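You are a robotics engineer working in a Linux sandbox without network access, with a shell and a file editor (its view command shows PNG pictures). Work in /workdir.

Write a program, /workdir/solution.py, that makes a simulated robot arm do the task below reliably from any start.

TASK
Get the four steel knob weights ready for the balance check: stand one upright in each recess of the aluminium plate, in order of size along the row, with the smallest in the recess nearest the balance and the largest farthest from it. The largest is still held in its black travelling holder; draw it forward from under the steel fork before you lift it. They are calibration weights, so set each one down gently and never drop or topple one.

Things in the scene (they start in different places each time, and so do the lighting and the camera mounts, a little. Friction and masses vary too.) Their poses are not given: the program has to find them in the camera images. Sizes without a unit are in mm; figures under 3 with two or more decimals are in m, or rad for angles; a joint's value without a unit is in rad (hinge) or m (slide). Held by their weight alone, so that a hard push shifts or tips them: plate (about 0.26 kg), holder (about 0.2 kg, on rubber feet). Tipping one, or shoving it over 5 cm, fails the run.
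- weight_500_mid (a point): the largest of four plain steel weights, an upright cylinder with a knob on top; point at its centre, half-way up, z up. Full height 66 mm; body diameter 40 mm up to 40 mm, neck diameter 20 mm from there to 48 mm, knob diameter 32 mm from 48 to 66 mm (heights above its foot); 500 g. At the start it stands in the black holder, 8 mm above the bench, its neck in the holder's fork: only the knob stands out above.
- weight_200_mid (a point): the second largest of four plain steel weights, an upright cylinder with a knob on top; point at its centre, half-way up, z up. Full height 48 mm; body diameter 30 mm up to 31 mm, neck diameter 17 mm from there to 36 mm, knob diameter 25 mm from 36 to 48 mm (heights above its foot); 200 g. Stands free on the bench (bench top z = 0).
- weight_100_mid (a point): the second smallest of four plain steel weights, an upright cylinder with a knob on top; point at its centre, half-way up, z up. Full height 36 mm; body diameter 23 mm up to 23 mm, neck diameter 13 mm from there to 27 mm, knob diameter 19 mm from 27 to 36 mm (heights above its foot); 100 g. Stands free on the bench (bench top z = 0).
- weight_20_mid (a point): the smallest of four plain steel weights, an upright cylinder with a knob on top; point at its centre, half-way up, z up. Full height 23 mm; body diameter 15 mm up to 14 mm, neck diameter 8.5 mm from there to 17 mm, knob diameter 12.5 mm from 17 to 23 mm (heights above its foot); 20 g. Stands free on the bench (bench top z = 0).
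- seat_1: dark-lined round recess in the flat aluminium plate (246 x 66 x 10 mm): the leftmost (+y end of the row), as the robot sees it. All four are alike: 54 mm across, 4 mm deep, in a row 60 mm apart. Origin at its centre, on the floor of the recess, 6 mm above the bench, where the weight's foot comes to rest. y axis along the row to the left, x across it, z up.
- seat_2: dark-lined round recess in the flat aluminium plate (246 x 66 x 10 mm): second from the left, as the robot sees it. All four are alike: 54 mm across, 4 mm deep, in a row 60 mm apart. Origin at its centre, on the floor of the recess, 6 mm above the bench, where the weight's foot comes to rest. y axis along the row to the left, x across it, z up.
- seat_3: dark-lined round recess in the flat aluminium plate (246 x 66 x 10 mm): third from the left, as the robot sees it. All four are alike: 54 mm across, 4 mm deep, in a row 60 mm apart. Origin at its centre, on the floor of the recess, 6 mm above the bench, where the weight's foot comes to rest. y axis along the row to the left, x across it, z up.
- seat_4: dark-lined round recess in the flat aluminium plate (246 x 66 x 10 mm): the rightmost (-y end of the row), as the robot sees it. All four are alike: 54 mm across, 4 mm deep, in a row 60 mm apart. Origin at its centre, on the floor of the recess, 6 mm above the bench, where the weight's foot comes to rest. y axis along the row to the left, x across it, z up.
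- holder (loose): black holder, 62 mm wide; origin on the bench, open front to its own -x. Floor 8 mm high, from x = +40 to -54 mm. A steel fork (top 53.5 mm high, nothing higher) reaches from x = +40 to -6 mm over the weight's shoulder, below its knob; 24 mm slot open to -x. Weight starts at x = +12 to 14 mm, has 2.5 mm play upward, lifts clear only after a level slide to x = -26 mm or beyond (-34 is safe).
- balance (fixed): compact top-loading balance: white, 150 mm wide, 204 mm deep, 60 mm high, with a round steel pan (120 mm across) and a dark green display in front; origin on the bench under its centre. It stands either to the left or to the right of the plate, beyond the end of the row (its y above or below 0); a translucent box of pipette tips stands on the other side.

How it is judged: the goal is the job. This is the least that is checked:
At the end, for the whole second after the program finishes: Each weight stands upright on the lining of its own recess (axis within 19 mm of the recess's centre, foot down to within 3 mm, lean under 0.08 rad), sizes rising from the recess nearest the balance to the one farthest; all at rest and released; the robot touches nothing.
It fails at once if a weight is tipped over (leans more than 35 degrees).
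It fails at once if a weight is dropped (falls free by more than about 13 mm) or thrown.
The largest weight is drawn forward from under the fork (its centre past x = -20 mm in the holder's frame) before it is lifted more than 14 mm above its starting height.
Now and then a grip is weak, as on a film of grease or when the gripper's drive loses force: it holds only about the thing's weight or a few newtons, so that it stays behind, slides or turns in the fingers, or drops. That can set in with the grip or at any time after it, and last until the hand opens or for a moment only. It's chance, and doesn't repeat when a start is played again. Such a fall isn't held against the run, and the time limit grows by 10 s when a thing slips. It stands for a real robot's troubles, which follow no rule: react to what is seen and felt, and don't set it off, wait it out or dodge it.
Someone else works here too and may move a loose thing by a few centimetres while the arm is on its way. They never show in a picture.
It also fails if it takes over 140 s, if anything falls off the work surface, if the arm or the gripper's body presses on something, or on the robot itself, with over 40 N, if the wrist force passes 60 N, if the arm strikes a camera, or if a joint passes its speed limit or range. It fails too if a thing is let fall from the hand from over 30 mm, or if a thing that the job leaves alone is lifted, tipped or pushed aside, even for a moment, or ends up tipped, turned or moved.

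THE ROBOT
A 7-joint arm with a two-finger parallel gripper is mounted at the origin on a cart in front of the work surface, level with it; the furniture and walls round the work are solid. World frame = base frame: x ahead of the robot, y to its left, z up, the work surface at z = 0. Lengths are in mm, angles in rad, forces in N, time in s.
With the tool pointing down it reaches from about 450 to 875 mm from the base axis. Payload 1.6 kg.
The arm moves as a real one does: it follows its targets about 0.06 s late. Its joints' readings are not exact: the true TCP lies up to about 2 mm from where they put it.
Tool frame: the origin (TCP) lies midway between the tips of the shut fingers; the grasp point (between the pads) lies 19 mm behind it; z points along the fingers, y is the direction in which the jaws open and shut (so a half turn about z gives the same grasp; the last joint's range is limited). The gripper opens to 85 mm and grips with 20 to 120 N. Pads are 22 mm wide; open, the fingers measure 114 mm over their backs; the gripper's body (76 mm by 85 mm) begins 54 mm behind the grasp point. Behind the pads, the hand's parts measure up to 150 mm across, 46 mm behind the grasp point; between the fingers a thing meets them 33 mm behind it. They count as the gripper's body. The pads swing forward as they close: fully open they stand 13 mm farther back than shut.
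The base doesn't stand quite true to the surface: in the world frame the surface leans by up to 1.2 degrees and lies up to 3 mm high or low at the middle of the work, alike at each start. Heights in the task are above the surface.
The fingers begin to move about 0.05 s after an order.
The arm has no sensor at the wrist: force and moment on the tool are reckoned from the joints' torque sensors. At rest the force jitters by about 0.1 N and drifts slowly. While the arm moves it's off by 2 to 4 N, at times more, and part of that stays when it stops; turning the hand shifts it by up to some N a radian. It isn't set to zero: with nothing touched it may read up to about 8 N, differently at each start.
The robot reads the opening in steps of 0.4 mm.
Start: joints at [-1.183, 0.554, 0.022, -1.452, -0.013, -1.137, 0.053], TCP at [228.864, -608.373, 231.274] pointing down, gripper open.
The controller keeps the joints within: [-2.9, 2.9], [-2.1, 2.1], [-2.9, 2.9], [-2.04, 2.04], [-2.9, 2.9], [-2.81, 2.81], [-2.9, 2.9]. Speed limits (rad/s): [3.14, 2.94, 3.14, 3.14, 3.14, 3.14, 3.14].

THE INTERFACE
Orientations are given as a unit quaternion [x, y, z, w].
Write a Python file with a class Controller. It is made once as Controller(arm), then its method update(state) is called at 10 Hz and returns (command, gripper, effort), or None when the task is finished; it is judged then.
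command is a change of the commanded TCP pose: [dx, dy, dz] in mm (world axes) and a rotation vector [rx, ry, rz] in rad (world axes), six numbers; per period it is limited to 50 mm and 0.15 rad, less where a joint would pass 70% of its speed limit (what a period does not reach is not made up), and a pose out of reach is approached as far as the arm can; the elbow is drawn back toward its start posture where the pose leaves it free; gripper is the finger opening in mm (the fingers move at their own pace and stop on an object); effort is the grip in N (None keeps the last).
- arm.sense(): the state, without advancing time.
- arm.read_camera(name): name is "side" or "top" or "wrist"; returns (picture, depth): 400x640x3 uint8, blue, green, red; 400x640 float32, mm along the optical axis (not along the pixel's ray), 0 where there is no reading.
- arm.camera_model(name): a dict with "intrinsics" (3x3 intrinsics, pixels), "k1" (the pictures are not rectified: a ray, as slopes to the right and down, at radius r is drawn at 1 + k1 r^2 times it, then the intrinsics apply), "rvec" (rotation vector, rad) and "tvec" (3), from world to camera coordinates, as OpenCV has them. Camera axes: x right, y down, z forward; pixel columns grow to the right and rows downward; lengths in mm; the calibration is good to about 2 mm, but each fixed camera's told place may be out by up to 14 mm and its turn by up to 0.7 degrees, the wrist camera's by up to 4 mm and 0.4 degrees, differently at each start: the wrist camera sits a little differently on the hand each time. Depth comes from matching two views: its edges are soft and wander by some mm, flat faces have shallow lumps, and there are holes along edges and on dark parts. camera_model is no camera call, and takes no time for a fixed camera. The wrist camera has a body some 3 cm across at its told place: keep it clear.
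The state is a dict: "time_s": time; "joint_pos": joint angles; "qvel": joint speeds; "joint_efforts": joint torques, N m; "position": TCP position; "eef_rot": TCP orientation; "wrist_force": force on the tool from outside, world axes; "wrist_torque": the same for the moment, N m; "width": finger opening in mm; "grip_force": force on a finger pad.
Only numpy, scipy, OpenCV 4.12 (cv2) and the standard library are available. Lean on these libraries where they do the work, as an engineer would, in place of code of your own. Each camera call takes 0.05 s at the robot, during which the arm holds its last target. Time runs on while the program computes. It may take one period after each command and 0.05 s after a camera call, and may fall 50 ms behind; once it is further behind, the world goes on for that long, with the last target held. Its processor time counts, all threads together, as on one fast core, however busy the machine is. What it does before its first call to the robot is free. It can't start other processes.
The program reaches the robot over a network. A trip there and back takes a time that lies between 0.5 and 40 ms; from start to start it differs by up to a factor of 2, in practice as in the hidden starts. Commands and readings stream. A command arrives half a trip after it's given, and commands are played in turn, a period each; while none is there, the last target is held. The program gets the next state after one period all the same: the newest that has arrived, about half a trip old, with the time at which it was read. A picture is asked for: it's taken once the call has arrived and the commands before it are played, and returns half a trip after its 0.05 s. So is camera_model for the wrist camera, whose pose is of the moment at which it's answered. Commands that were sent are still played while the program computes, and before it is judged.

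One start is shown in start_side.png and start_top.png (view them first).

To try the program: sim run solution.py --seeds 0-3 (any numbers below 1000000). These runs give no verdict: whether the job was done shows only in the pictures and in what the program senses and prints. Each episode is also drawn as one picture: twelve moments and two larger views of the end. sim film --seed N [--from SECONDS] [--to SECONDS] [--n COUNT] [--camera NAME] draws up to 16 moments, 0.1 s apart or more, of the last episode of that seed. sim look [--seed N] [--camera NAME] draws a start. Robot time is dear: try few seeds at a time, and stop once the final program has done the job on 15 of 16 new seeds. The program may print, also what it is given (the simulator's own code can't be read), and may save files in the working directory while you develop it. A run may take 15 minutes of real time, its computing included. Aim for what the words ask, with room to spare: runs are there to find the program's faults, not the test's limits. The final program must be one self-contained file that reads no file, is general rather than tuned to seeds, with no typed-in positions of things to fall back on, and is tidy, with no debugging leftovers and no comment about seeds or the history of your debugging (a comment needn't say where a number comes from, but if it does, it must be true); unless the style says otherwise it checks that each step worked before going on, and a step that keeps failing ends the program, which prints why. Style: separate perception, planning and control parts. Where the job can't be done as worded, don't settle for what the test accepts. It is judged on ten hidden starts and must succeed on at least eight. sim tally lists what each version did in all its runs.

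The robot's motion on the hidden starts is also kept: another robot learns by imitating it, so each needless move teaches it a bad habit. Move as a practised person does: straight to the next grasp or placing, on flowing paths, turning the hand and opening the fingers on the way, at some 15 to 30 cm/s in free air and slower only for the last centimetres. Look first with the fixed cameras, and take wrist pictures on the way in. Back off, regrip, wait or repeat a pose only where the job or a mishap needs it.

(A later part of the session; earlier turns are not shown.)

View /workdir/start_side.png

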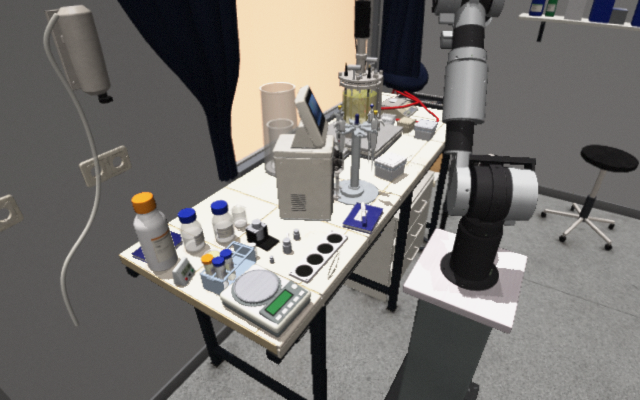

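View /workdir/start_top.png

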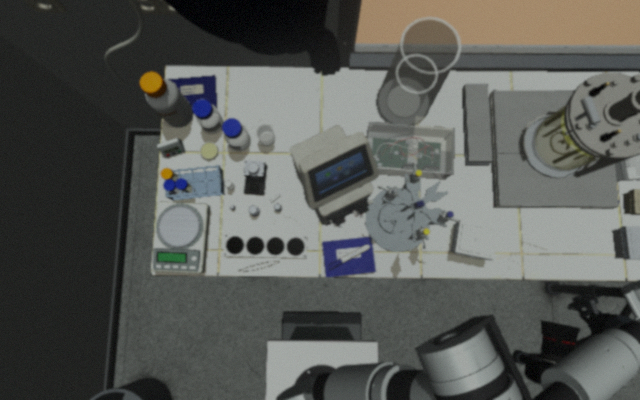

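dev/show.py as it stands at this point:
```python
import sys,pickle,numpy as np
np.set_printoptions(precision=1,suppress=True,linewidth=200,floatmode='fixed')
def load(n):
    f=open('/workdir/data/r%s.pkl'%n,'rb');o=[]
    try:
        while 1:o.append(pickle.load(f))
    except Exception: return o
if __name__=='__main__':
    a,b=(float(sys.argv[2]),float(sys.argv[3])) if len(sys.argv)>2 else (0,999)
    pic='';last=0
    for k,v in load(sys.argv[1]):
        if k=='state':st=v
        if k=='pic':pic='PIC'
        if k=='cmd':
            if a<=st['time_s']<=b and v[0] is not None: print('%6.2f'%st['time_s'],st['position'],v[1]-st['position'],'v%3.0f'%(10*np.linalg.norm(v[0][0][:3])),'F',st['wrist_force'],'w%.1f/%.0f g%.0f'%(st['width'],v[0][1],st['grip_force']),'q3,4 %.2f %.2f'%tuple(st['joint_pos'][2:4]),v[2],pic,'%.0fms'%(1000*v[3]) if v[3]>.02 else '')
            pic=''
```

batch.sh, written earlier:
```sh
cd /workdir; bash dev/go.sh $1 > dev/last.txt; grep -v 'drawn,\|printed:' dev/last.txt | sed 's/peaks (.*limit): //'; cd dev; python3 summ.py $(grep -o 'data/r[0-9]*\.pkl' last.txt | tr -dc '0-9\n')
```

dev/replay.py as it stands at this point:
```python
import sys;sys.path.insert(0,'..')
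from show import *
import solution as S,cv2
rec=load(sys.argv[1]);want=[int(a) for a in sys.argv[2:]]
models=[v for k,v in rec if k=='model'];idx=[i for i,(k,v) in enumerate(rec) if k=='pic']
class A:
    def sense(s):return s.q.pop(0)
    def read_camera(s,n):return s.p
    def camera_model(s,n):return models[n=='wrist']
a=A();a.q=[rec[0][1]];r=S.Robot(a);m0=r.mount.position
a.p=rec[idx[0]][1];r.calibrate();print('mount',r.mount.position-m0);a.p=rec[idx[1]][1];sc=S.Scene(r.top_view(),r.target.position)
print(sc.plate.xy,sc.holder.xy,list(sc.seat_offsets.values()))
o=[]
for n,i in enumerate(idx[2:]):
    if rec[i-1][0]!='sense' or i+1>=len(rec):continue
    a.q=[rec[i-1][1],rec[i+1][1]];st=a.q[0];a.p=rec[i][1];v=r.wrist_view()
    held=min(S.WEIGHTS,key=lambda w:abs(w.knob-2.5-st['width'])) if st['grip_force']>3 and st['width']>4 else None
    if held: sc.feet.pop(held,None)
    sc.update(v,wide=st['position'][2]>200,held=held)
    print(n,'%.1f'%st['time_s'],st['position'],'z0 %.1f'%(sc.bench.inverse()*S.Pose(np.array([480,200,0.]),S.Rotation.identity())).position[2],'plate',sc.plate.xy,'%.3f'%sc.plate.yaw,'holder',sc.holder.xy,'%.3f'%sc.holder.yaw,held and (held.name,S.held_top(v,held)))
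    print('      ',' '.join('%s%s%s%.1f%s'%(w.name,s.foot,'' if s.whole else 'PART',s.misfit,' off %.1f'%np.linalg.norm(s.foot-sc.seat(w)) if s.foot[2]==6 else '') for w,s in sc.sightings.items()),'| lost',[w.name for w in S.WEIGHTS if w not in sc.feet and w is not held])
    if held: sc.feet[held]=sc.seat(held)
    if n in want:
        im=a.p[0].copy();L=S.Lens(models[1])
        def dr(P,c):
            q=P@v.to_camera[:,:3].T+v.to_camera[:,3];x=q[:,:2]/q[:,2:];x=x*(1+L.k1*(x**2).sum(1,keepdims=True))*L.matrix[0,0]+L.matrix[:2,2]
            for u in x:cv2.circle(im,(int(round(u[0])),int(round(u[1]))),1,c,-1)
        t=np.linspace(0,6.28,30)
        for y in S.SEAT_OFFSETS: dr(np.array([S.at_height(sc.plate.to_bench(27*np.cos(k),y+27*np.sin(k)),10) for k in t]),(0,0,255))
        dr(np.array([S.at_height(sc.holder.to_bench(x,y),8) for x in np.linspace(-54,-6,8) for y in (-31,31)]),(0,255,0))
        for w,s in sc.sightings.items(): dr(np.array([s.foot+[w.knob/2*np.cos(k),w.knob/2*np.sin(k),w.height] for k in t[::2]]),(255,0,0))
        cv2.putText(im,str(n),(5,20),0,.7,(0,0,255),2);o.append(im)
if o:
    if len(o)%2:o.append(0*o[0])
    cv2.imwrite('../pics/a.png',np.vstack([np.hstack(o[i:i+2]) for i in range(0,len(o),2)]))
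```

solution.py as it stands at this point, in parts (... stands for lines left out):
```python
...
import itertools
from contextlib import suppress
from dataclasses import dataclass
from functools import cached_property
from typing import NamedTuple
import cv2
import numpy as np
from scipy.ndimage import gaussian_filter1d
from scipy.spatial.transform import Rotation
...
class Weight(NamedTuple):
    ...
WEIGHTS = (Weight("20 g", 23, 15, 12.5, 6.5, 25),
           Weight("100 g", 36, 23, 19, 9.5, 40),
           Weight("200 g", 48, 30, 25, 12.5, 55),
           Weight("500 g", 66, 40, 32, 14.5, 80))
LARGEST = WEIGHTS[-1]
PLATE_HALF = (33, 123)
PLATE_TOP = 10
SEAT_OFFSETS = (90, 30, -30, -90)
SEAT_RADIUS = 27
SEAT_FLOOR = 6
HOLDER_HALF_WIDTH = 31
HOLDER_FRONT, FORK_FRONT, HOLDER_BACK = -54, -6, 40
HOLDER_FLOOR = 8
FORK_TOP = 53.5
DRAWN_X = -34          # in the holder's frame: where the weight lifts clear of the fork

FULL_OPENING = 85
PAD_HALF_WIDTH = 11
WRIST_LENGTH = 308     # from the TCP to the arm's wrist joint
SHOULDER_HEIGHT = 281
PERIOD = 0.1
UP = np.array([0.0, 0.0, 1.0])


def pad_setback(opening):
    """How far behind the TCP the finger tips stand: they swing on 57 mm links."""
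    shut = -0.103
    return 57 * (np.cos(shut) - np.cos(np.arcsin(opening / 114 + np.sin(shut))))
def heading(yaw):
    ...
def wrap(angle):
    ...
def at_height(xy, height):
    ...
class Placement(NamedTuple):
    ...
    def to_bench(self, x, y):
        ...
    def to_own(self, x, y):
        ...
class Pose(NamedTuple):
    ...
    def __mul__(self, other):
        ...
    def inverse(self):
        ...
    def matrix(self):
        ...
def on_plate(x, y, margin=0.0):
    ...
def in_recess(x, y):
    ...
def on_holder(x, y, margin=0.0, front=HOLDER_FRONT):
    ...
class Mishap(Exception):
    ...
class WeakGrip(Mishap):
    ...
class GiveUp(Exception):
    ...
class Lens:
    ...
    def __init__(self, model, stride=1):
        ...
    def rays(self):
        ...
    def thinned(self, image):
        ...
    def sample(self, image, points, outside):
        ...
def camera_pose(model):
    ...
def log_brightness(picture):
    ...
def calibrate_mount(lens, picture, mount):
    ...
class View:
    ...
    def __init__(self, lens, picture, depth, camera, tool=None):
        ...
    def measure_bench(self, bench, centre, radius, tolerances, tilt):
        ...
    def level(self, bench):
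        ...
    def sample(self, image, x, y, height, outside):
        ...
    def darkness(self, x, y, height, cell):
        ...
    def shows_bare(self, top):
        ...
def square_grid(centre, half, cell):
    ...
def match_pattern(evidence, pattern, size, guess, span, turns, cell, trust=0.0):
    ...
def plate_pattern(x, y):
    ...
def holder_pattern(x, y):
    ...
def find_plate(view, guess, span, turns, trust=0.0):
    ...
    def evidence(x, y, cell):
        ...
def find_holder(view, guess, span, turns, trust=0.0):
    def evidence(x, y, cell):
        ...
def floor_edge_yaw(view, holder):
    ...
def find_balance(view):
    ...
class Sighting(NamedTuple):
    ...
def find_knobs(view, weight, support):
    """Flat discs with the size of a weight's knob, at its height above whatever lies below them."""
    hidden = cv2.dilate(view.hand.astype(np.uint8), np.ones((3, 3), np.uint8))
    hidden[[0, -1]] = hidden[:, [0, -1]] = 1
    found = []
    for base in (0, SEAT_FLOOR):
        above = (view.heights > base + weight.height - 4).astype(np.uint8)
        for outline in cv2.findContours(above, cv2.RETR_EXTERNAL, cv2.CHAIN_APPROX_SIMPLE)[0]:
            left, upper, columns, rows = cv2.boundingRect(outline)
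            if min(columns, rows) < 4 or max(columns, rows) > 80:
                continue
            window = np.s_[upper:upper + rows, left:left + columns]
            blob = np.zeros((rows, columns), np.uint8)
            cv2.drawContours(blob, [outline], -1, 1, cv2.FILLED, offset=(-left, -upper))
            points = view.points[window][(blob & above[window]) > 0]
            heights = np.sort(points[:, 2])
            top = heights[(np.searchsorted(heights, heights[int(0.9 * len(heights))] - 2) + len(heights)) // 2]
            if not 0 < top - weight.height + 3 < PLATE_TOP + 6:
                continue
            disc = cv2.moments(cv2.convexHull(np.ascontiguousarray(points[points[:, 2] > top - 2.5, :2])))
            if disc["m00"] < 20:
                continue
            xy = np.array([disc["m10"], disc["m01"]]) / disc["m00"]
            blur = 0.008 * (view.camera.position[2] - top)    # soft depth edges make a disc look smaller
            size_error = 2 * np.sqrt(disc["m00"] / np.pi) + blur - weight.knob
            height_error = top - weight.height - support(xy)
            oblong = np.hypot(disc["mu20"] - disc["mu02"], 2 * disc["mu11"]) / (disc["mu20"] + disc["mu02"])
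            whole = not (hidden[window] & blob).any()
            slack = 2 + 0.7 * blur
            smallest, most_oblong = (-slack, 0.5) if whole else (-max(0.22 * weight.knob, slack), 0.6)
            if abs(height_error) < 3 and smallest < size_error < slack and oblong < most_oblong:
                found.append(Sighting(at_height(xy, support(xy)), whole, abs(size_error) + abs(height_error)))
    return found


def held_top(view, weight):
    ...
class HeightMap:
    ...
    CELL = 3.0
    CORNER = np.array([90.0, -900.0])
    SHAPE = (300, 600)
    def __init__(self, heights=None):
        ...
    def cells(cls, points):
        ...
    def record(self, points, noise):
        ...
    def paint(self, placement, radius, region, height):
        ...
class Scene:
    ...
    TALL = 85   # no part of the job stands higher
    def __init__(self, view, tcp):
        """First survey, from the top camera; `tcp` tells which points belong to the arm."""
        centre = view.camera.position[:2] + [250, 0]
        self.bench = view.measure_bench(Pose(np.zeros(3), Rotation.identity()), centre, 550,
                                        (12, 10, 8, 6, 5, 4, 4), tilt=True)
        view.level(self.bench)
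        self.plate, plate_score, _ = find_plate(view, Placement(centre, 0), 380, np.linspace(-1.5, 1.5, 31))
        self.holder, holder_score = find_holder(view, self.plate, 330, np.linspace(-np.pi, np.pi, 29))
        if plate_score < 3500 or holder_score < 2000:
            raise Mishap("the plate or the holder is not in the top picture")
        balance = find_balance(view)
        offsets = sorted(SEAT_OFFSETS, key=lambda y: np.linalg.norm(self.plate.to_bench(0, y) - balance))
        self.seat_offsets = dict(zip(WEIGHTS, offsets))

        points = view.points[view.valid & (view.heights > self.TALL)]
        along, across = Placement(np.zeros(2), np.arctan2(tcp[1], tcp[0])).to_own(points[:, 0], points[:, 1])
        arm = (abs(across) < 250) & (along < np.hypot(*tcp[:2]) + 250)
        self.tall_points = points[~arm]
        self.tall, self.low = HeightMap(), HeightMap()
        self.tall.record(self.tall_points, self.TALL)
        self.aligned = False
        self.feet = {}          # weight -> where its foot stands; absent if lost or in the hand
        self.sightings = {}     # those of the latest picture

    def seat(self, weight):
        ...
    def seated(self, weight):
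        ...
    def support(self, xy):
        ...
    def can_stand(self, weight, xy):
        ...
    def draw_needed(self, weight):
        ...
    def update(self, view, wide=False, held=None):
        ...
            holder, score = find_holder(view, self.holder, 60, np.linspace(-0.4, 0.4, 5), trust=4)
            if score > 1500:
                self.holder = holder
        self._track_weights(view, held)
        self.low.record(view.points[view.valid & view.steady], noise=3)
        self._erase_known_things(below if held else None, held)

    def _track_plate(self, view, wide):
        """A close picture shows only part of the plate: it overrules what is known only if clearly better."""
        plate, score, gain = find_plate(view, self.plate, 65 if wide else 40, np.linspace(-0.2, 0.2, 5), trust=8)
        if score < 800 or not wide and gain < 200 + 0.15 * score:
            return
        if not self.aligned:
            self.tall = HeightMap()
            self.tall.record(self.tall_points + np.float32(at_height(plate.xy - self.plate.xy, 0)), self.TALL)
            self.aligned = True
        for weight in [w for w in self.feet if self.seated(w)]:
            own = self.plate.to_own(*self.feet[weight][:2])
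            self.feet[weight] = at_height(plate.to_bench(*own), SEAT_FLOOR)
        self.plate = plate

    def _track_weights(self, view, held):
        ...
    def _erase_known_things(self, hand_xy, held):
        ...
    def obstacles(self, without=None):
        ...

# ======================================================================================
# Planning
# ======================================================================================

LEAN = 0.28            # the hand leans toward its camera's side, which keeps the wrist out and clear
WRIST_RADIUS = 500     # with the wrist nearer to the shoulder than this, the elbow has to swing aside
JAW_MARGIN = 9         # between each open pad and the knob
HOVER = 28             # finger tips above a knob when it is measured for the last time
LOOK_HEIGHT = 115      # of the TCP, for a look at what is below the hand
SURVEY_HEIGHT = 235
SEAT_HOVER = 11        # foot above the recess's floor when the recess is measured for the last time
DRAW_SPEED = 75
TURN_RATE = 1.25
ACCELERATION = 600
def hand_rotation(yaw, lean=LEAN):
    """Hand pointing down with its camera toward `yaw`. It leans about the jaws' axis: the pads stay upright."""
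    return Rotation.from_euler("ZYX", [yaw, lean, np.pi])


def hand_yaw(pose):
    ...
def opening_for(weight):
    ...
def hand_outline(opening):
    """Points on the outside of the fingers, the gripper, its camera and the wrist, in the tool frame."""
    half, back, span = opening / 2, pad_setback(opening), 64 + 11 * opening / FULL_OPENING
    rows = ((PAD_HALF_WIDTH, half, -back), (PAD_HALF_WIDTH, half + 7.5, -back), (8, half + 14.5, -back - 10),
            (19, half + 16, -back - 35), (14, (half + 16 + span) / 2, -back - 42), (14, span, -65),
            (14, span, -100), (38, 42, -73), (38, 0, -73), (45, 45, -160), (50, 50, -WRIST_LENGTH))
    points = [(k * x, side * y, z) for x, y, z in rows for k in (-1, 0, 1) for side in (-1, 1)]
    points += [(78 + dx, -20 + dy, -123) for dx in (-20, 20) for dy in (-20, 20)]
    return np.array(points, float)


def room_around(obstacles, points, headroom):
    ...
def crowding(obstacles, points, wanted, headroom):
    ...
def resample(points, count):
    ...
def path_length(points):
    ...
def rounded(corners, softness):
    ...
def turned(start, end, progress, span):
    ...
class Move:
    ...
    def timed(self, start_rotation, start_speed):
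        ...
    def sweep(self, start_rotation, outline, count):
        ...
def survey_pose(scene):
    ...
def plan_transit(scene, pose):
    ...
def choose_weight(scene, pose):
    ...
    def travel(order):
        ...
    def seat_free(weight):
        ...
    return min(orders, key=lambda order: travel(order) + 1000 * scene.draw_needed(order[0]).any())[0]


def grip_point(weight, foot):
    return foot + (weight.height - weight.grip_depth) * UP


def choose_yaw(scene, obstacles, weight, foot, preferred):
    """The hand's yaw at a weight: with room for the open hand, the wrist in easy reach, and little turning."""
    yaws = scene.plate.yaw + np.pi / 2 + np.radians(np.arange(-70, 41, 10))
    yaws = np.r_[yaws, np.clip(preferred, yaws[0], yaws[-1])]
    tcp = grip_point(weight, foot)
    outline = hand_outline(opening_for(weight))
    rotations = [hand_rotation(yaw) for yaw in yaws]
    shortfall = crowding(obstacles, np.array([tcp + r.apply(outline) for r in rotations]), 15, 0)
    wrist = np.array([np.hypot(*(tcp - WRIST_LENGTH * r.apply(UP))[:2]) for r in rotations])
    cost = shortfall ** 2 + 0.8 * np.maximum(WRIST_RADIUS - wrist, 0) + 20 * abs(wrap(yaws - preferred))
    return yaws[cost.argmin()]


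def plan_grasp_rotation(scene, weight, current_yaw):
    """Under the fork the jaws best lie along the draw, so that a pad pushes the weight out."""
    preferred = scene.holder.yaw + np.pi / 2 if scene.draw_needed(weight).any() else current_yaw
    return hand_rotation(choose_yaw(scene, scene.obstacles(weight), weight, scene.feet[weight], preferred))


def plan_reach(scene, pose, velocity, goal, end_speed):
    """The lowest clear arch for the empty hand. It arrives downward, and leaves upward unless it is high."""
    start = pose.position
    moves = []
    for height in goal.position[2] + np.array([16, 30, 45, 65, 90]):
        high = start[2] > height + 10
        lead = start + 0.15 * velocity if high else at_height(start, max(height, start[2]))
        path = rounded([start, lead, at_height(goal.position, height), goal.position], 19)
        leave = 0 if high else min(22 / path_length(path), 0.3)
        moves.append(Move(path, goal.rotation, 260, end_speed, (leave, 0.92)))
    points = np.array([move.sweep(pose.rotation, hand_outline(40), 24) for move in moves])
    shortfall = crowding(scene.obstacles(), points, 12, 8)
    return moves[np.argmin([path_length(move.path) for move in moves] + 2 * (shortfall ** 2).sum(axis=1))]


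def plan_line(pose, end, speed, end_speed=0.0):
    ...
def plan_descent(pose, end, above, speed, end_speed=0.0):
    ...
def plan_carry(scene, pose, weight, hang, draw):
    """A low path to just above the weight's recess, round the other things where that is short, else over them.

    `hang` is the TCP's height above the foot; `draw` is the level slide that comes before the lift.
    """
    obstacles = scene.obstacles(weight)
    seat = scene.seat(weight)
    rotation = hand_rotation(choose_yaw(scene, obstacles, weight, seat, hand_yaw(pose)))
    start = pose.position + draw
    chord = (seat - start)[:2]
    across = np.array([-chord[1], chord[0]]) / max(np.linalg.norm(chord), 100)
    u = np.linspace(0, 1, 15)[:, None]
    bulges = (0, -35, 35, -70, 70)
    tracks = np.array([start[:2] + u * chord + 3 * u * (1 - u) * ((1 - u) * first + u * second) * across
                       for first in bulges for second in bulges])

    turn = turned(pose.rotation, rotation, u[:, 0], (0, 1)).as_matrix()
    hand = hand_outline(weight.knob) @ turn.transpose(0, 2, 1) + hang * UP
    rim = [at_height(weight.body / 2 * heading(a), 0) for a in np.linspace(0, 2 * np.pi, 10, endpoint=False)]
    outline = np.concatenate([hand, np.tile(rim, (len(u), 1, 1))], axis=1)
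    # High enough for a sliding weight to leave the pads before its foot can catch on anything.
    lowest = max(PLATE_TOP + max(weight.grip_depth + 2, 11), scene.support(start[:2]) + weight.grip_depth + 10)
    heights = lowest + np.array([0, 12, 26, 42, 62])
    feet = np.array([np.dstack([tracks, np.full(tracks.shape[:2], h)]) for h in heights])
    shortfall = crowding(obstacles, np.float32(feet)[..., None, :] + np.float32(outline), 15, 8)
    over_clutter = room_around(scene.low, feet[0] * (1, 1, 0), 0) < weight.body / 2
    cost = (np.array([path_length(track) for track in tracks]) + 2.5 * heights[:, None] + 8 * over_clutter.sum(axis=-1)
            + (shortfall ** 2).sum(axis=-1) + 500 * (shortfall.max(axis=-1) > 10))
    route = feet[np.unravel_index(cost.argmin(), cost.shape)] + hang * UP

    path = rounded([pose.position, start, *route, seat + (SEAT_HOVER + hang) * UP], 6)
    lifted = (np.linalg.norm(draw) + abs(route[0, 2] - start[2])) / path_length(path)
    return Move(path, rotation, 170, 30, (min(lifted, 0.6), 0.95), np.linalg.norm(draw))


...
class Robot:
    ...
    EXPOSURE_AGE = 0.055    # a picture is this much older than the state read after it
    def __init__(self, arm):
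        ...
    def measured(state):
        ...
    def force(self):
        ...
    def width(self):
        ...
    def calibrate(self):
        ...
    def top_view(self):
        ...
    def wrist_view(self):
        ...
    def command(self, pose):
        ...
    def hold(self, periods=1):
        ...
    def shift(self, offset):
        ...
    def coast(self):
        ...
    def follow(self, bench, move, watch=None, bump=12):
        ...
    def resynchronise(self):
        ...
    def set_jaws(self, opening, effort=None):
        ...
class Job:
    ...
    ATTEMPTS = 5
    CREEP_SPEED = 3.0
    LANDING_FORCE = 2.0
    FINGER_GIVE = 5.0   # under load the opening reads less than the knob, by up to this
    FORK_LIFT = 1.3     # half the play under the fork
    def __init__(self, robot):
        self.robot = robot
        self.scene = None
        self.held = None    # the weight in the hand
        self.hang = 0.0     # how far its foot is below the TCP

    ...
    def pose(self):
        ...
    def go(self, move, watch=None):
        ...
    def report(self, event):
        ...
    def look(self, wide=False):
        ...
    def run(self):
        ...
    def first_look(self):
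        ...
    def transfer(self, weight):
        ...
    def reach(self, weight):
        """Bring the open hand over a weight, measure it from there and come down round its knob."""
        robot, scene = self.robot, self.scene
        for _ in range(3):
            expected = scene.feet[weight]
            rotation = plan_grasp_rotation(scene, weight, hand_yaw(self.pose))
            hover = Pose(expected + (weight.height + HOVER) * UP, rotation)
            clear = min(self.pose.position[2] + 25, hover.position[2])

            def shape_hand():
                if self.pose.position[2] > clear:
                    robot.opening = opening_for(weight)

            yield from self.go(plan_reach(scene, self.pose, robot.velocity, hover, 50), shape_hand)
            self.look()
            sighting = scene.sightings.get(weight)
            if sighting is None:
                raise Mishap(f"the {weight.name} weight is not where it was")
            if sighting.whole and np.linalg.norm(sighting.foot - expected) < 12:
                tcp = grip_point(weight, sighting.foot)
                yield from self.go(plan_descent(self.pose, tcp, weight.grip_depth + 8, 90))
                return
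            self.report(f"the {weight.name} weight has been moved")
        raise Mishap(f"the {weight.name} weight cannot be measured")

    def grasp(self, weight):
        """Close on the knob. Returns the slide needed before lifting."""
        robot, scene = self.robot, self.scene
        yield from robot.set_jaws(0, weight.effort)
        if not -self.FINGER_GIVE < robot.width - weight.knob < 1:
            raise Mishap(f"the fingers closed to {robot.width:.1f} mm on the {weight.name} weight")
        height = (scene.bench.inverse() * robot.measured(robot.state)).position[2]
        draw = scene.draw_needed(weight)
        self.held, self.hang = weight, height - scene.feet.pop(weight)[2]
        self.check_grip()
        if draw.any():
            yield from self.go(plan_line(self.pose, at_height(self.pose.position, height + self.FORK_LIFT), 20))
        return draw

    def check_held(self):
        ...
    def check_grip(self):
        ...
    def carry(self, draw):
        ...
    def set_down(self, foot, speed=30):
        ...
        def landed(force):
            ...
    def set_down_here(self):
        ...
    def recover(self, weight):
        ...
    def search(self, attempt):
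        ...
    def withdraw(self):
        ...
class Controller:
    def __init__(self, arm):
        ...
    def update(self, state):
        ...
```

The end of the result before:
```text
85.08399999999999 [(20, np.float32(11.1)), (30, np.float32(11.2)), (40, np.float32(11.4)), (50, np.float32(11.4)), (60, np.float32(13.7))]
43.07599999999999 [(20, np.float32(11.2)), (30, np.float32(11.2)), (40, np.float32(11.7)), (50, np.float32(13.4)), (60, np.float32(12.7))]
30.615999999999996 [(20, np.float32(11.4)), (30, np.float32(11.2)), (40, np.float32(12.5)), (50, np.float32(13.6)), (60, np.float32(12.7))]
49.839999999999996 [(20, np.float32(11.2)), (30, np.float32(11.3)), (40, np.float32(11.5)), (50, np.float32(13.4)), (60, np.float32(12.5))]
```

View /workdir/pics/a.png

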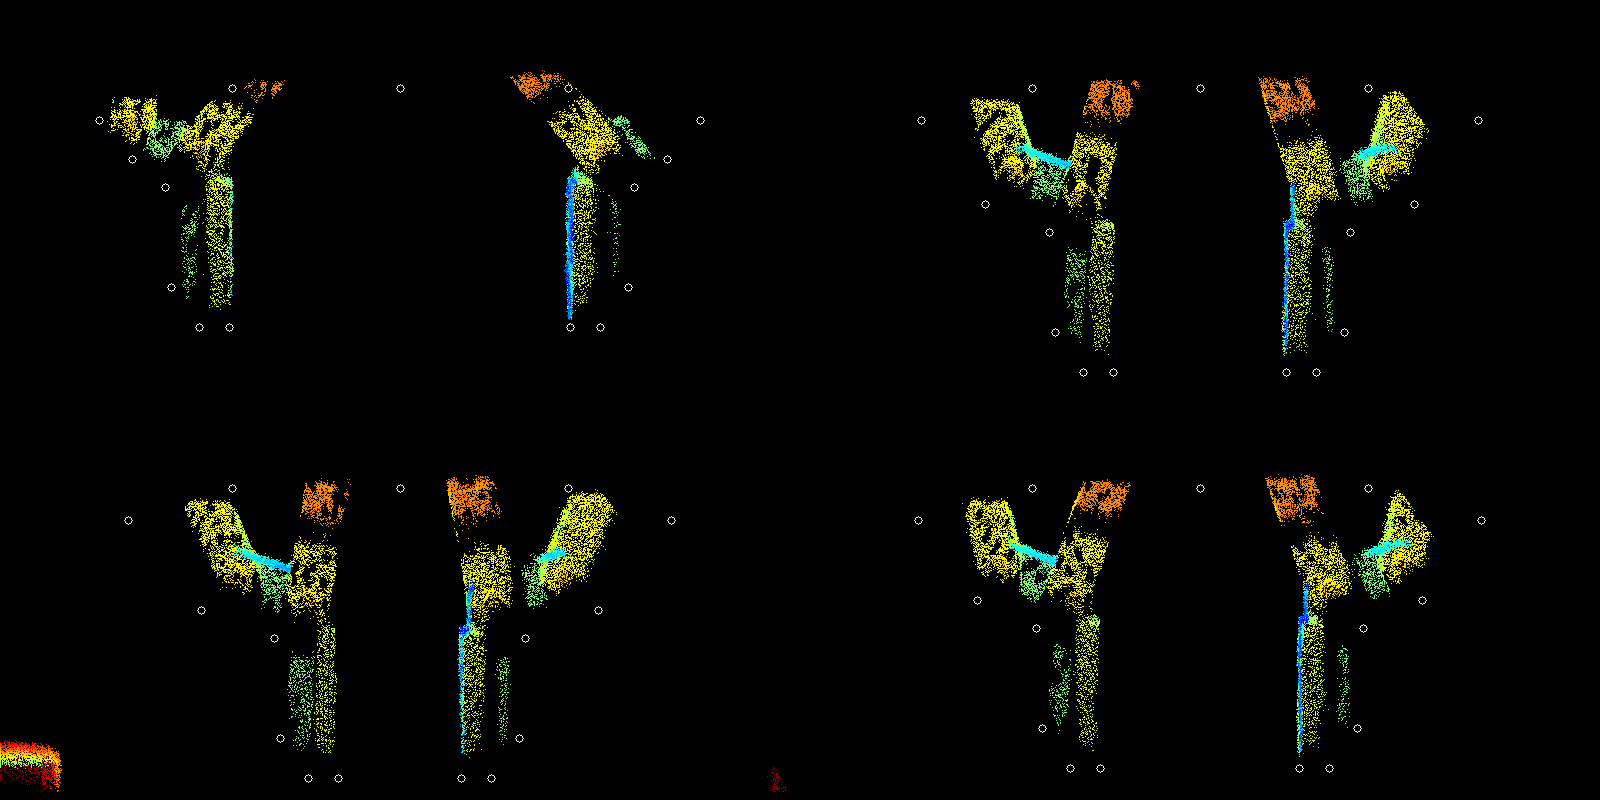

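```bash
cd /workdir; python3 - <<'E'
s=open('solution.py').read()
def rep(a,b):
    global s
    assert s.count(a)==1,(s.count(a),a)
    s=s.replace(a,b)
def between(a,b,new):
    global s
    i=s.index(a);j=s.index(b,i);s=s[:i]+new+s[j:]
between("    rows = ((PAD_HALF_WIDTH","    return np.array(points, float)",'''    rows = ((PAD_HALF_WIDTH, half, -back), (PAD_HALF_WIDTH, half + 7.5, -back), (8, half + 14.5, -back - 10),
            (13, half + 14.5, -back - 36), (14, half + 30, -back - 44), (14, min(half + 38, span), -back - 55),
            (14, span, -85), (38, 42, -73), (38, 0, -73), (45, 45, -160), (50, 50, -WRIST_LENGTH))
    points = [(k * x, side * y, z) for x, y, z in rows for k in (-1, 0, 1) for side in (-1, 1)]
    points += [CAMERA_PLACE + (dx, dy, 20) for dx in (-20, 20) for dy in (-20, 20)]
''')
rep("SHOULDER_HEIGHT = 281\n","SHOULDER_HEIGHT = 281\nCAMERA_PLACE = np.array([78.0, -20.0, -143.0])    # in the tool frame, roughly\n")
rep("JAW_MARGIN = 9 ","JAW_MARGIN = 8 ")
between("def choose_yaw","def plan_reach",'''def yaw_options(scene, obstacles, weight, foot, preferred):
    """Yaws of the hand at a weight and their costs: for lack of room, a cramped arm, and turning."""
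    yaws = scene.plate.yaw + np.pi / 2 + np.radians(np.arange(-130, 51, 10))
    yaws = np.r_[yaws, np.clip(preferred, yaws[0], yaws[-1])]
    tcp = grip_point(weight, foot)
    frames = hand_rotation(yaws).as_matrix()
    shortfall = crowding(obstacles, tcp + hand_outline(opening_for(weight)) @ frames.transpose(0, 2, 1), 15, 0)
    wrist = np.linalg.norm((tcp - WRIST_LENGTH * frames[:, :, 2])[:, :2], axis=1)
    return yaws, (shortfall ** 2 + 20 * np.maximum(shortfall - 8, 0) ** 2
                  + 0.8 * np.maximum(WRIST_RADIUS - wrist, 0) + 20 * abs(yaws - preferred))


def plan_grasp_yaw(scene, weight, current_yaw, blind_yaws):
    """The yaw for a grasp must also give the camera a clear view; from `blind_yaws` it had none.

    Under the fork the jaws best lie along the draw, so that a pad pushes the weight out.
    """
    obstacles, foot = scene.obstacles(weight), scene.feet[weight]
    preferred = scene.holder.yaw + np.pi / 2 if scene.draw_needed(weight).any() else current_yaw
    yaws, cost = yaw_options(scene, obstacles, weight, foot, preferred)
    top = foot + weight.height * UP
    sight = top + np.linspace(0.03, 0.5, 24)[:, None] * (hand_rotation(yaws).apply(CAMERA_PLACE) + HOVER * UP)[:, None]
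    cost += 5 * crowding(obstacles, sight, weight.knob / 2 + 8, 3) ** 2
    for yaw in blind_yaws:
        cost += 300 * (abs(yaws - yaw) < 0.3)
    return yaws[cost.argmin()]


''')
rep("    rotation = hand_rotation(choose_yaw(scene, obstacles, weight, seat, hand_yaw(pose)))\n","    yaws, cost = yaw_options(scene, obstacles, weight, seat, hand_yaw(pose))\n    rotation = hand_rotation(yaws[cost.argmin()])\n")
rep('Rotation.from_euler("ZYX", [yaw, lean, np.pi])','Rotation.from_euler("ZYX", np.stack(np.broadcast_arrays(yaw, lean, np.pi), axis=-1))')
rep('''            rotation = plan_grasp_rotation(scene, weight, hand_yaw(self.pose))
            hover = Pose(expected + (weight.height + HOVER) * UP, rotation)
''','''            yaw = plan_grasp_yaw(scene, weight, hand_yaw(self.pose), self.blind_yaws[weight])
            hover = Pose(expected + (weight.height + HOVER) * UP, hand_rotation(yaw))
''')
between("            if sighting is None:\n","    def grasp(",'''            if weight not in scene.feet:
                raise Mishap(f"the {weight.name} weight is not where it was")
            if np.linalg.norm(scene.feet[weight] - expected) > 10:
                self.report(f"the {weight.name} weight has been moved")
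            elif sighting and sighting.whole:
                tcp = grip_point(weight, sighting.foot)
                yield from self.go(plan_descent(self.pose, tcp, weight.grip_depth + 8, 90))
                return
            else:
                self.report(f"the {weight.name} weight is hidden from this side")
                self.blind_yaws[weight].append(yaw)
        raise Mishap(f"the {weight.name} weight cannot be measured")

''')
rep("        self.held = None    # the weight in the hand\n","        self.blind_yaws = {weight: [] for weight in WEIGHTS}\n        self.held = None    # the weight in the hand\n")
rep('''    hidden = cv2.dilate(view.hand.astype(np.uint8), np.ones((3, 3), np.uint8))
''','''    taller = cv2.dilate(np.uint8(view.heights > weight.height + PLATE_TOP + 8), np.ones((5, 5), np.uint8))
    heights = np.where(taller, np.float32(0), view.heights)
    hidden = cv2.dilate(taller | view.hand, np.ones((3, 3), np.uint8))
''')
rep("above = (view.heights > base","above = (heights > base")
rep('''            heights = np.sort(points[:, 2])
            top = heights[(np.searchsorted(heights, heights[int(0.9 * len(heights))] - 2) + len(heights)) // 2]''','''            ranked = np.sort(points[:, 2])
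            top = ranked[(np.searchsorted(ranked, ranked[int(0.9 * len(ranked))] - 2) + len(ranked)) // 2]''')
rep("view.valid & (view.heights > self.TALL)]","view.valid & (view.heights > 30)]")
rep("        self.tall_points = points[~arm]\n        self.tall, self.low = HeightMap(), HeightMap()\n        self.tall.record(self.tall_points, self.TALL)\n","        self.top_points = points[~arm]\n        self._map_top_points(np.zeros(2))\n")
rep('''            self.tall = HeightMap()
            self.tall.record(self.tall_points + np.float32(at_height(plate.xy - self.plate.xy, 0)), self.TALL)
''','''            self._map_top_points(plate.xy - self.plate.xy)
''')
rep('''    def _track_plate(''','''    def _map_top_points(self, shift):
        """Start the maps from the top camera's points. Wrist pictures overwrite only the map of low things."""
        points = self.top_points + np.float32(at_height(shift, 0))
        self.tall, self.low = HeightMap(), HeightMap()
        self.tall.record(points, self.TALL)
        self.low.record(points[points[:, 2] <= self.TALL], 0)

    def _track_plate(''')
open('solution.py','w').write(s)
E
cd dev; cat >> replay.py <<'E'
E
sed -i "s/^    if held: sc.feet\[held\]=sc.seat(held)/    if '-y' in __import__('os').environ.get('O',''): print('      yaws',[round(np.degrees(S.plan_grasp_yaw(sc,w,1.57,[]))) for w in S.WEIGHTS if w in sc.feet])\n    if n in want: H=sc.obstacles().heights[70:250,300:480][::-1,::-1];cv2.imwrite('..\/pics\/b.png',cv2.resize(cv2.applyColorMap(np.clip(H*2.5,0,255).astype(np.uint8),cv2.COLORMAP_JET),None,fx=5,fy=5,interpolation=0))\n&/" replay.py; O=-y python3 replay.py 2112 2 | head -20;  O=-y python3 replay.py 2111 | head -32
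```

View /workdir/pics/b.png

```text
mount [0.3 0.8 2.6]
[422.7 193.0] [649.7 193.0] [90, 30, -30, -90]
0 3.7 [485.3 191.2 242.1] z0 4.1 plate [420.7 198.0] 0.080 holder [648.7 200.0] -0.067 None
       20 g[540.2 267.4   0.0]0.5 100 g[524.7 207.4   0.0]1.4 200 g[522.6 131.7   0.0]2.5 500 g[660.0 199.2   8.0]1.4 | lost []
      yaws [85, 90, 90, 135]
1 5.0 [525.0 208.6  63.5] z0 4.5 plate [420.7 198.0] 0.080 holder [648.7 200.0] -0.067 None
       20 g[550.2 282.3   0.0]1.0 100 g[525.5 207.7   0.0]1.0 | lost []
      yaws [15, 90, 90, 135]
2 7.3 [420.5 228.7  43.1] z0 4.5 plate [420.7 198.0] 0.080 holder [648.7 200.0] -0.067 ('100 g', 8.629499435424805)
        | lost []
      yaws [15, 90, 135]
3 10.3 [549.2 283.5  50.7] z0 3.7 plate [420.7 198.0] 0.080 holder [648.7 200.0] -0.067 None
        | lost []
      yaws [5, 90, 90, 135]
4 11.2 [550.9 284.1 108.7] z0 4.2 plate [420.7 198.0] 0.080 holder [648.7 200.0] -0.067 None
       200 g[525.7 132.4   0.0]1.6 | lost []
      yaws [15, 90, 90, 135]
5 11.9 [549.6 282.3  47.8] z0 4.1 plate [420.7 198.0] 0.080 holder [648.7 200.0] -0.067 None
        | lost []
      yaws [5, 90, 90, 135]
mount [-1.0  0.4  2.6]
[434.3 195.8] [632.3 220.8] [-90, -30, 30, 90]
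0 3.7 [485.7 201.4 237.2] z0 5.9 plate [431.3 190.8] -0.040 holder [627.3 218.8] 0.204 None
       20 g[521.5 269.3   0.0]2.5 100 g[543.0 209.9   0.0]0.7 200 g[525.9 135.5   0.0]2.6 500 g[641.4 222.5   8.0]0.7 | lost []
      yaws [78, 90, 90, 102]
1 5.0 [543.8 211.7  61.1] z0 4.8 plate [431.3 190.8] -0.040 holder [627.3 218.8] 0.204 None
       20 g[523.6 268.3   0.0]1.2 100 g[543.4 210.1   0.0]0.9 | lost []
      yaws [78, 90, 90, 102]
2 7.4 [432.7 162.4  44.7] z0 5.6 plate [431.3 190.8] -0.040 holder [627.3 218.8] 0.204 ('100 g', 9.080102920532227)
       200 g[525.2 136.6   0.0]1.0 | lost []
      yaws [78, 90, 102]
3 9.9 [523.1 137.5  75.8] z0 5.1 plate [428.3 190.8] -0.040 holder [627.3 218.8] 0.204 None
       100 g[430.3 159.8   6.0]1.1 off 3.4 200 g[524.6 134.9   0.0]0.8 | lost []
      yaws [78, 88, 90, 102]
4 12.5 [431.3 221.9  53.1] z0 5.0 plate [431.3 193.8] -0.040 holder [627.3 218.8] 0.204 ('200 g', 11.440349578857422)
       20 g[523.2 270.1   0.0]0.5 | lost []
      yaws [78, 90, 102]
5 15.2 [522.8 270.8  48.1] z0 3.8 plate [431.3 193.8] -0.040 holder [627.3 218.8] 0.204 None
       20 g[524.6 268.8   0.0]1.2 | lost []
      yaws [78, 90, 90, 102]
6 18.0 [430.8 103.8  36.1] z0 5.9 plate [431.3 193.8] -0.040 holder [627.3 218.8] 0.204 ('20 g', 5.898082733154297)
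        | lost []
      yaws [90, 90, 102]
7 21.2 [639.7 224.3  97.9] z0 5.0 plate [431.3 193.8] -0.040 holder [629.3 218.8] 0.205 None
       500 g[643.4 220.5   8.0]1.3 | lost []
      yaws [58, 90, 90, 102]
8 25.0 [436.1 285.4  67.4] z0 4.7 plate [431.3 193.8] -0.040 holder [629.3 218.8] 0.205 ('500 g', 14.383781433105469)
        | lost []
      yaws [58, 90, 90]
9 27.2 [436.1 286.0 108.3] z0 5.0 plate [431.3 193.8] -0.040 holder [629.3 218.8] 0.205 None
       500 g[434.8 283.6   6.0]1.3 off 0.2 | lost []
      yaws [58, 90, 90, 90]
```

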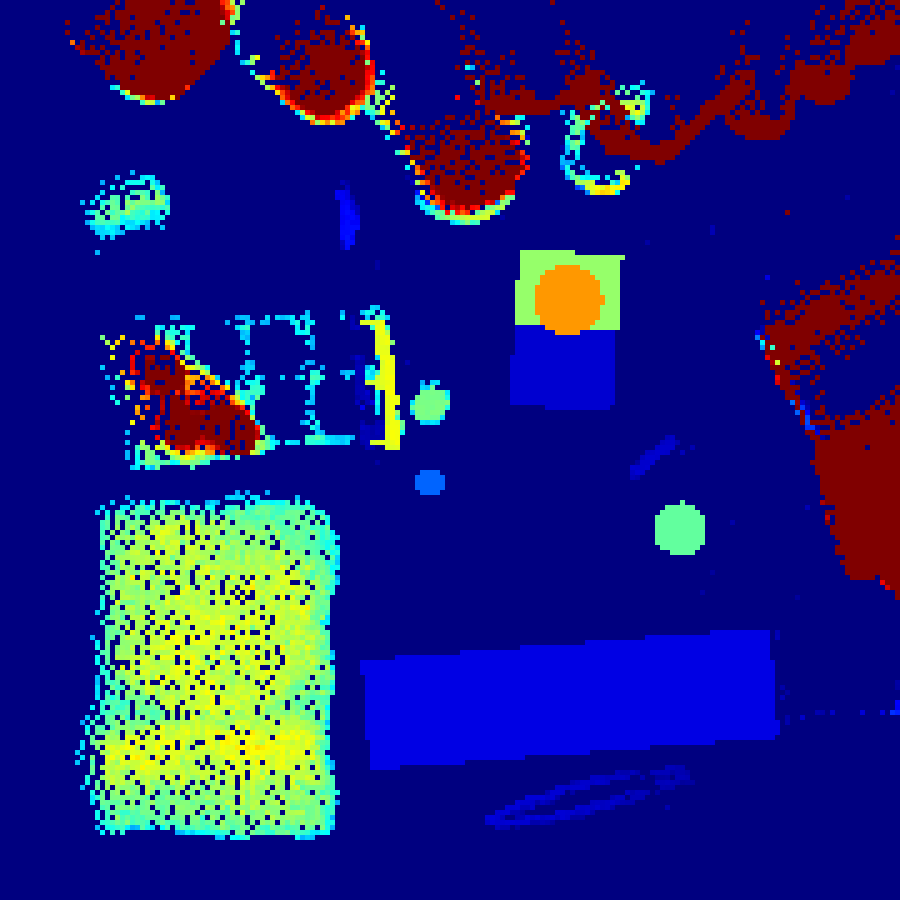

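```bash
cd /workdir; rm data/r16* data/r17* data/r18*; bash dev/batch.sh 8,13-19
```

```text
seed 8: stopped at 11.48 s: the arm or the gripper's body pressed on something with over 40 N (gripper body on tube_rack_c6) (11.48 s, 0.08 s of it while the program computed)
  {'wrist_N': 38.89, 'joint_speed': 0.27}; upsets: ['weight_20 was moved 16 mm at 4.5 s']
    /workdir/data/r2361.pkl
    10.4 s: the 20 g weight is hidden from this side
    11.4 s: the hand met something
seed 13: ran (27.49 s, 0.12 s of it while the program computed)
  {'wrist_N': 9.2, 'joint_speed': 0.24}; upsets: ['weight_20 was moved 32 mm at 3.8 s']
    /workdir/data/r2364.pkl
seed 14: ran (27.91 s, 0.07 s of it while the program computed)
  {'wrist_N': 10.06, 'joint_speed': 0.28}
    /workdir/data/r2366.pkl
seed 15: ran (27.52 s, 0.06 s of it while the program computed)
  {'wrist_N': 10.61, 'joint_speed': 0.24}
    /workdir/data/r2371.pkl
seed 16: ran (29.8 s, 0.09 s of it while the program computed)
  {'wrist_N': 8.63, 'joint_speed': 0.29}; upsets: ['weight_20 was moved 20 mm at 4.0 s']
    /workdir/data/r2396.pkl
    15.5 s: the 20 g weight is hidden from this side
seed 17: ran (29.07 s, 0.07 s of it while the program computed)
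  {'wrist_N': 9.87, 'joint_speed': 0.24}
    /workdir/data/r2410.pkl
seed 18: ran (30.12 s, 0.07 s of it while the program computed)
  {'wrist_N': 8.41, 'joint_speed': 0.36}; upsets: ['weight_20 was moved 35 mm at 4.3 s']
    /workdir/data/r2420.pkl
    5.0 s: the 20 g weight has been moved
seed 19: ran (28.54 s, 0.07 s of it while the program computed)
  {'wrist_N': 8.8, 'joint_speed': 0.32}
    /workdir/data/r2428.pkl
8 run
2361 | w16.4 g39-39 1.2s land 0.8N creep5 q3 -0.19
2364 | w22.4 g54-54 1.2s land 2.0N creep5 | w10.3 g24-24 1.6s land 0.5N creep6 | w16.4 g39-39 1.1s land 1.1N creep5 | w28.8 g79-79 2.2s draw [[2, 2, 1, 1, 1], [-3, -4, -6, -5, -5]] land 5.3N creep7 q3 -0.23
2366 | w16.4 g39-39 1.1s land 2.6N creep5 | w10.3 g24-24 1.2s land 0.5N creep5 | w22.4 g53-54 1.3s land 1.4N creep6 | w28.8 g79-79 2.5s draw [[1, 1, 0, 0, 0], [-2, -5, -6, -7, -6]] land 4.7N creep9 q3 -0.44
2371 | w10.3 g24-24 1.4s land 0.4N creep5 | w16.7 g39-39 1.2s land 0.1N creep5 | w22.4 g54-54 1.3s land 2.9N creep5 | w28.8 g79-80 2.4s draw [[2, 4, 1, 3, 3], [-2, -2, -5, -5, -5]] land 3.7N creep7 q3 -0.15
2396 | w16.4 g39-39 1.3s land 1.1N creep6 | w22.4 g54-54 1.3s land 3.4N creep6 | w10.3 g24-24 1.9s land 1.1N creep7 | w28.8 g79-79 2.4s draw [[2, 2, -1, 1, 1], [-5, -5, -5, -5, -5]] land 5.6N creep8 q3 -0.18
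2410 | w10.3 g24-24 1.6s land 0.2N creep6 | w22.4 g53-54 1.2s land 0.9N creep6 | w16.7 g39-39 1.7s land 0.2N creep6 | w29.2 g79-79 2.3s draw [[1, 1, -1, 1, 0], [-5, -6, -6, -6, -6]] land 5.3N creep7 q3 -0.26
2420 | w10.3 g24-24 1.4s land 1.2N creep6 | w22.4 g54-54 1.6s land 1.6N creep6 | w16.7 g39-39 1.4s land 0.4N creep5 | w28.8 g79-80 2.9s draw [[0, 2, 0, 1, 1], [-4, -2, -5, -4, -4]] land 5.2N creep10 q3 -0.44
2428 | w10.3 g24-24 1.3s land -0.1N creep5 | w22.4 g54-54 1.5s land 1.7N creep6 | w16.7 g39-39 1.3s land 1.3N creep4 | w28.8 g79-79 2.5s draw [[3, 2, 1, 1, 2], [-4, -4, -5, -4, -5]] land 4.1N creep9 q3 -0.34
```

```bash
cd /workdir/dev; python3 show.py 2361 9.5 12; O=-y python3 replay.py 2396 5 6 | sed -n 14,26p; cp ../pics/a.png ../pics/c.png; O=-y python3 replay.py 2361 3 4; cd ..; sim film --seed 8 --from 10.2 --to 11.5 --n 6 --camera wrist
```

View /workdir/pics/a.png

View /workdir/pics/b.png

View /workdir/pics/c.png

```text
  9.57 [480.8 256.8  77.7] [15.0  4.4 -2.6] v 95 F [5.4 3.5 2.0] w28.5/28 g0 q3,4 -0.18 -1.62 transfer/reach/follow  
  9.68 [489.4 260.3  77.7] [15.7  4.8 -2.7] v101 F [5.4 2.0 2.9] w28.5/28 g0 q3,4 -0.18 -1.58 transfer/reach/follow  
  9.78 [498.3 264.0  77.6] [17.2  5.4 -2.9] v113 F [5.5 1.7 3.2] w28.5/28 g0 q3,4 -0.19 -1.54 transfer/reach/follow  
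  9.88 [507.9 268.0  77.5] [20.6  6.7 -3.9] v140 F [5.8 2.4 2.0] w28.5/28 g0 q3,4 -0.19 -1.50 transfer/reach/follow  
  9.97 [518.9 272.5  77.3] [21.0  6.7 -7.5] v128 F [3.6 0.7 2.8] w28.5/28 g0 q3,4 -0.19 -1.46 transfer/reach/follow  
 10.07 [532.4 277.1  75.9] [ 13.8   4.7 -13.3] v 99 F [4.2 1.3 3.5] w28.5/28 g0 q3,4 -0.19 -1.42 transfer/reach/follow  
 10.18 [543.5 279.7  71.1] [  5.8   3.2 -19.6] v115 F [5.7 1.4 4.0] w28.5/28 g0 q3,4 -0.19 -1.39 transfer/reach/follow  
 10.28 [547.7 282.3  62.5] [  2.5   0.8 -18.1] v 73 F [5.4 1.2 3.6] w28.5/28 g0 q3,4 -0.17 -1.37 transfer/reach/follow  
 10.38 [549.2 283.6  50.8] [ 1.1 -0.3  0.3] v 68 F [4.8 0.4 2.3] w28.5/28 g0 q3,4 -0.16 -1.37 transfer/reach/follow PIC 191ms
 10.55 [550.0 283.2  44.7] [0.3 0.1 9.6] v 32 F [5.5 0.9 1.3] w28.5/28 g0 q3,4 -0.15 -1.37 transfer/reach/follow  
 10.65 [550.5 283.4  51.6] [-0.2 -0.1  1.0] v 18 F [4.7 0.8 2.7] w28.5/28 g0 q3,4 -0.14 -1.37 transfer/reach/follow  
 10.75 [550.7 284.8  55.7] [-0.5 -1.6 -5.8] v 27 F [5.9 1.0 2.3] w28.5/28 g0 q3,4 -0.14 -1.37 transfer/reach/follow  
 10.85 [550.7 284.4  53.7] [-0.4 -1.3 -8.6] v 47 F [4.3 0.0 2.1] w28.5/28 g0 q3,4 -0.15 -1.38 transfer/reach/follow  
 10.95 [550.6 283.6  50.3] [ -0.1  -0.4 -12.3] v 71 F [4.5 0.1 3.4] w28.5/28 g0 q3,4 -0.15 -1.39 transfer/reach/follow PIC 171ms
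 11.12 [551.6 282.4  46.0] [ -0.8   0.7 -16.7] v 86 F [4.2 0.3 2.3] w28.5/28 g0 q3,4 -0.15 -1.40 transfer/reach/follow  
 11.22 [551.5 283.8  38.2] [ -0.6  -0.7 -17.4] v 86 F [4.3 0.8 3.1] w28.5/28 g0 q3,4 -0.14 -1.40 transfer/reach/follow  
 11.32 [550.8 283.6  27.8] [  0.1  -0.6 -13.2] v 62 F [ 4.0 -0.2  2.7] w28.5/28 g0 q3,4 -0.12 -1.41 transfer/reach/follow  
 11.43 [550.6 283.0  20.7] [ 0.2 -0.0 -6.1] v  0 F [-0.7  1.5 58.6] w28.5/28 g0 q3,4 -0.11 -1.41 recover/hold  
      yaws [49, 79, 90, 109]
4 12.4 [430.8 204.8  53.5] z0 4.3 plate [428.7 173.5] -0.020 holder [639.7 185.5] 0.219 ('200 g', 11.5577392578125)
        | lost []
      yaws [49, 79, 109]
5 15.5 [560.4 268.6  48.1] z0 3.3 plate [428.7 173.5] -0.020 holder [639.7 185.5] 0.219 None
        | lost []
      yaws [49, 79, 90, 109]
6 16.1 [561.9 269.0  50.8] z0 3.8 plate [428.7 173.5] -0.020 holder [639.7 185.5] 0.219 None
       20 g[562.8 268.9   0.0]1.0 | lost []
      yaws [39, 79, 90, 109]
7 18.9 [429.2  85.0  36.0] z0 4.8 plate [428.7 173.5] -0.020 holder [639.7 185.5] 0.219 ('20 g', 6.871070861816406)
        | lost []
      yaws [79, 90, 109]
mount [0.3 0.8 2.6]
[422.7 193.0] [649.7 193.0] [90, 30, -30, -90]
0 3.7 [485.3 191.2 242.1] z0 4.0 plate [420.7 198.0] 0.080 holder [648.7 200.0] -0.067 None
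       20 g[540.4 267.8   0.0]1.0 100 g[524.5 207.6   0.0]1.3 200 g[523.1 131.9   0.0]2.3 500 g[660.2 199.8   8.0]1.6 | lost []
      yaws [85, 90, 90, 135]
1 5.0 [524.8 208.8  63.6] z0 4.4 plate [420.7 198.0] 0.080 holder [648.7 200.0] -0.067 None
       20 g[550.0 282.2   0.0]1.0 100 g[525.9 207.6   0.0]1.0 | lost []
      yaws [15, 90, 90, 135]
2 7.3 [420.5 228.7  43.1] z0 4.5 plate [420.7 198.0] 0.080 holder [648.7 200.0] -0.067 ('100 g', 8.728139877319336)
        | lost []
      yaws [15, 90, 135]
3 10.4 [549.2 283.6  50.8] z0 3.7 plate [420.7 198.0] 0.080 holder [648.7 200.0] -0.067 None
        | lost []
      yaws [5, 90, 90, 135]
4 10.9 [550.6 283.6  50.3] z0 4.2 plate [420.7 198.0] 0.080 holder [648.7 200.0] -0.067 None
       20 g[550.9 282.7   0.0]1.4 | lost []
      yaws [-5, 90, 90, 135]
picture: /workdir/pics/part_0_8.png
```

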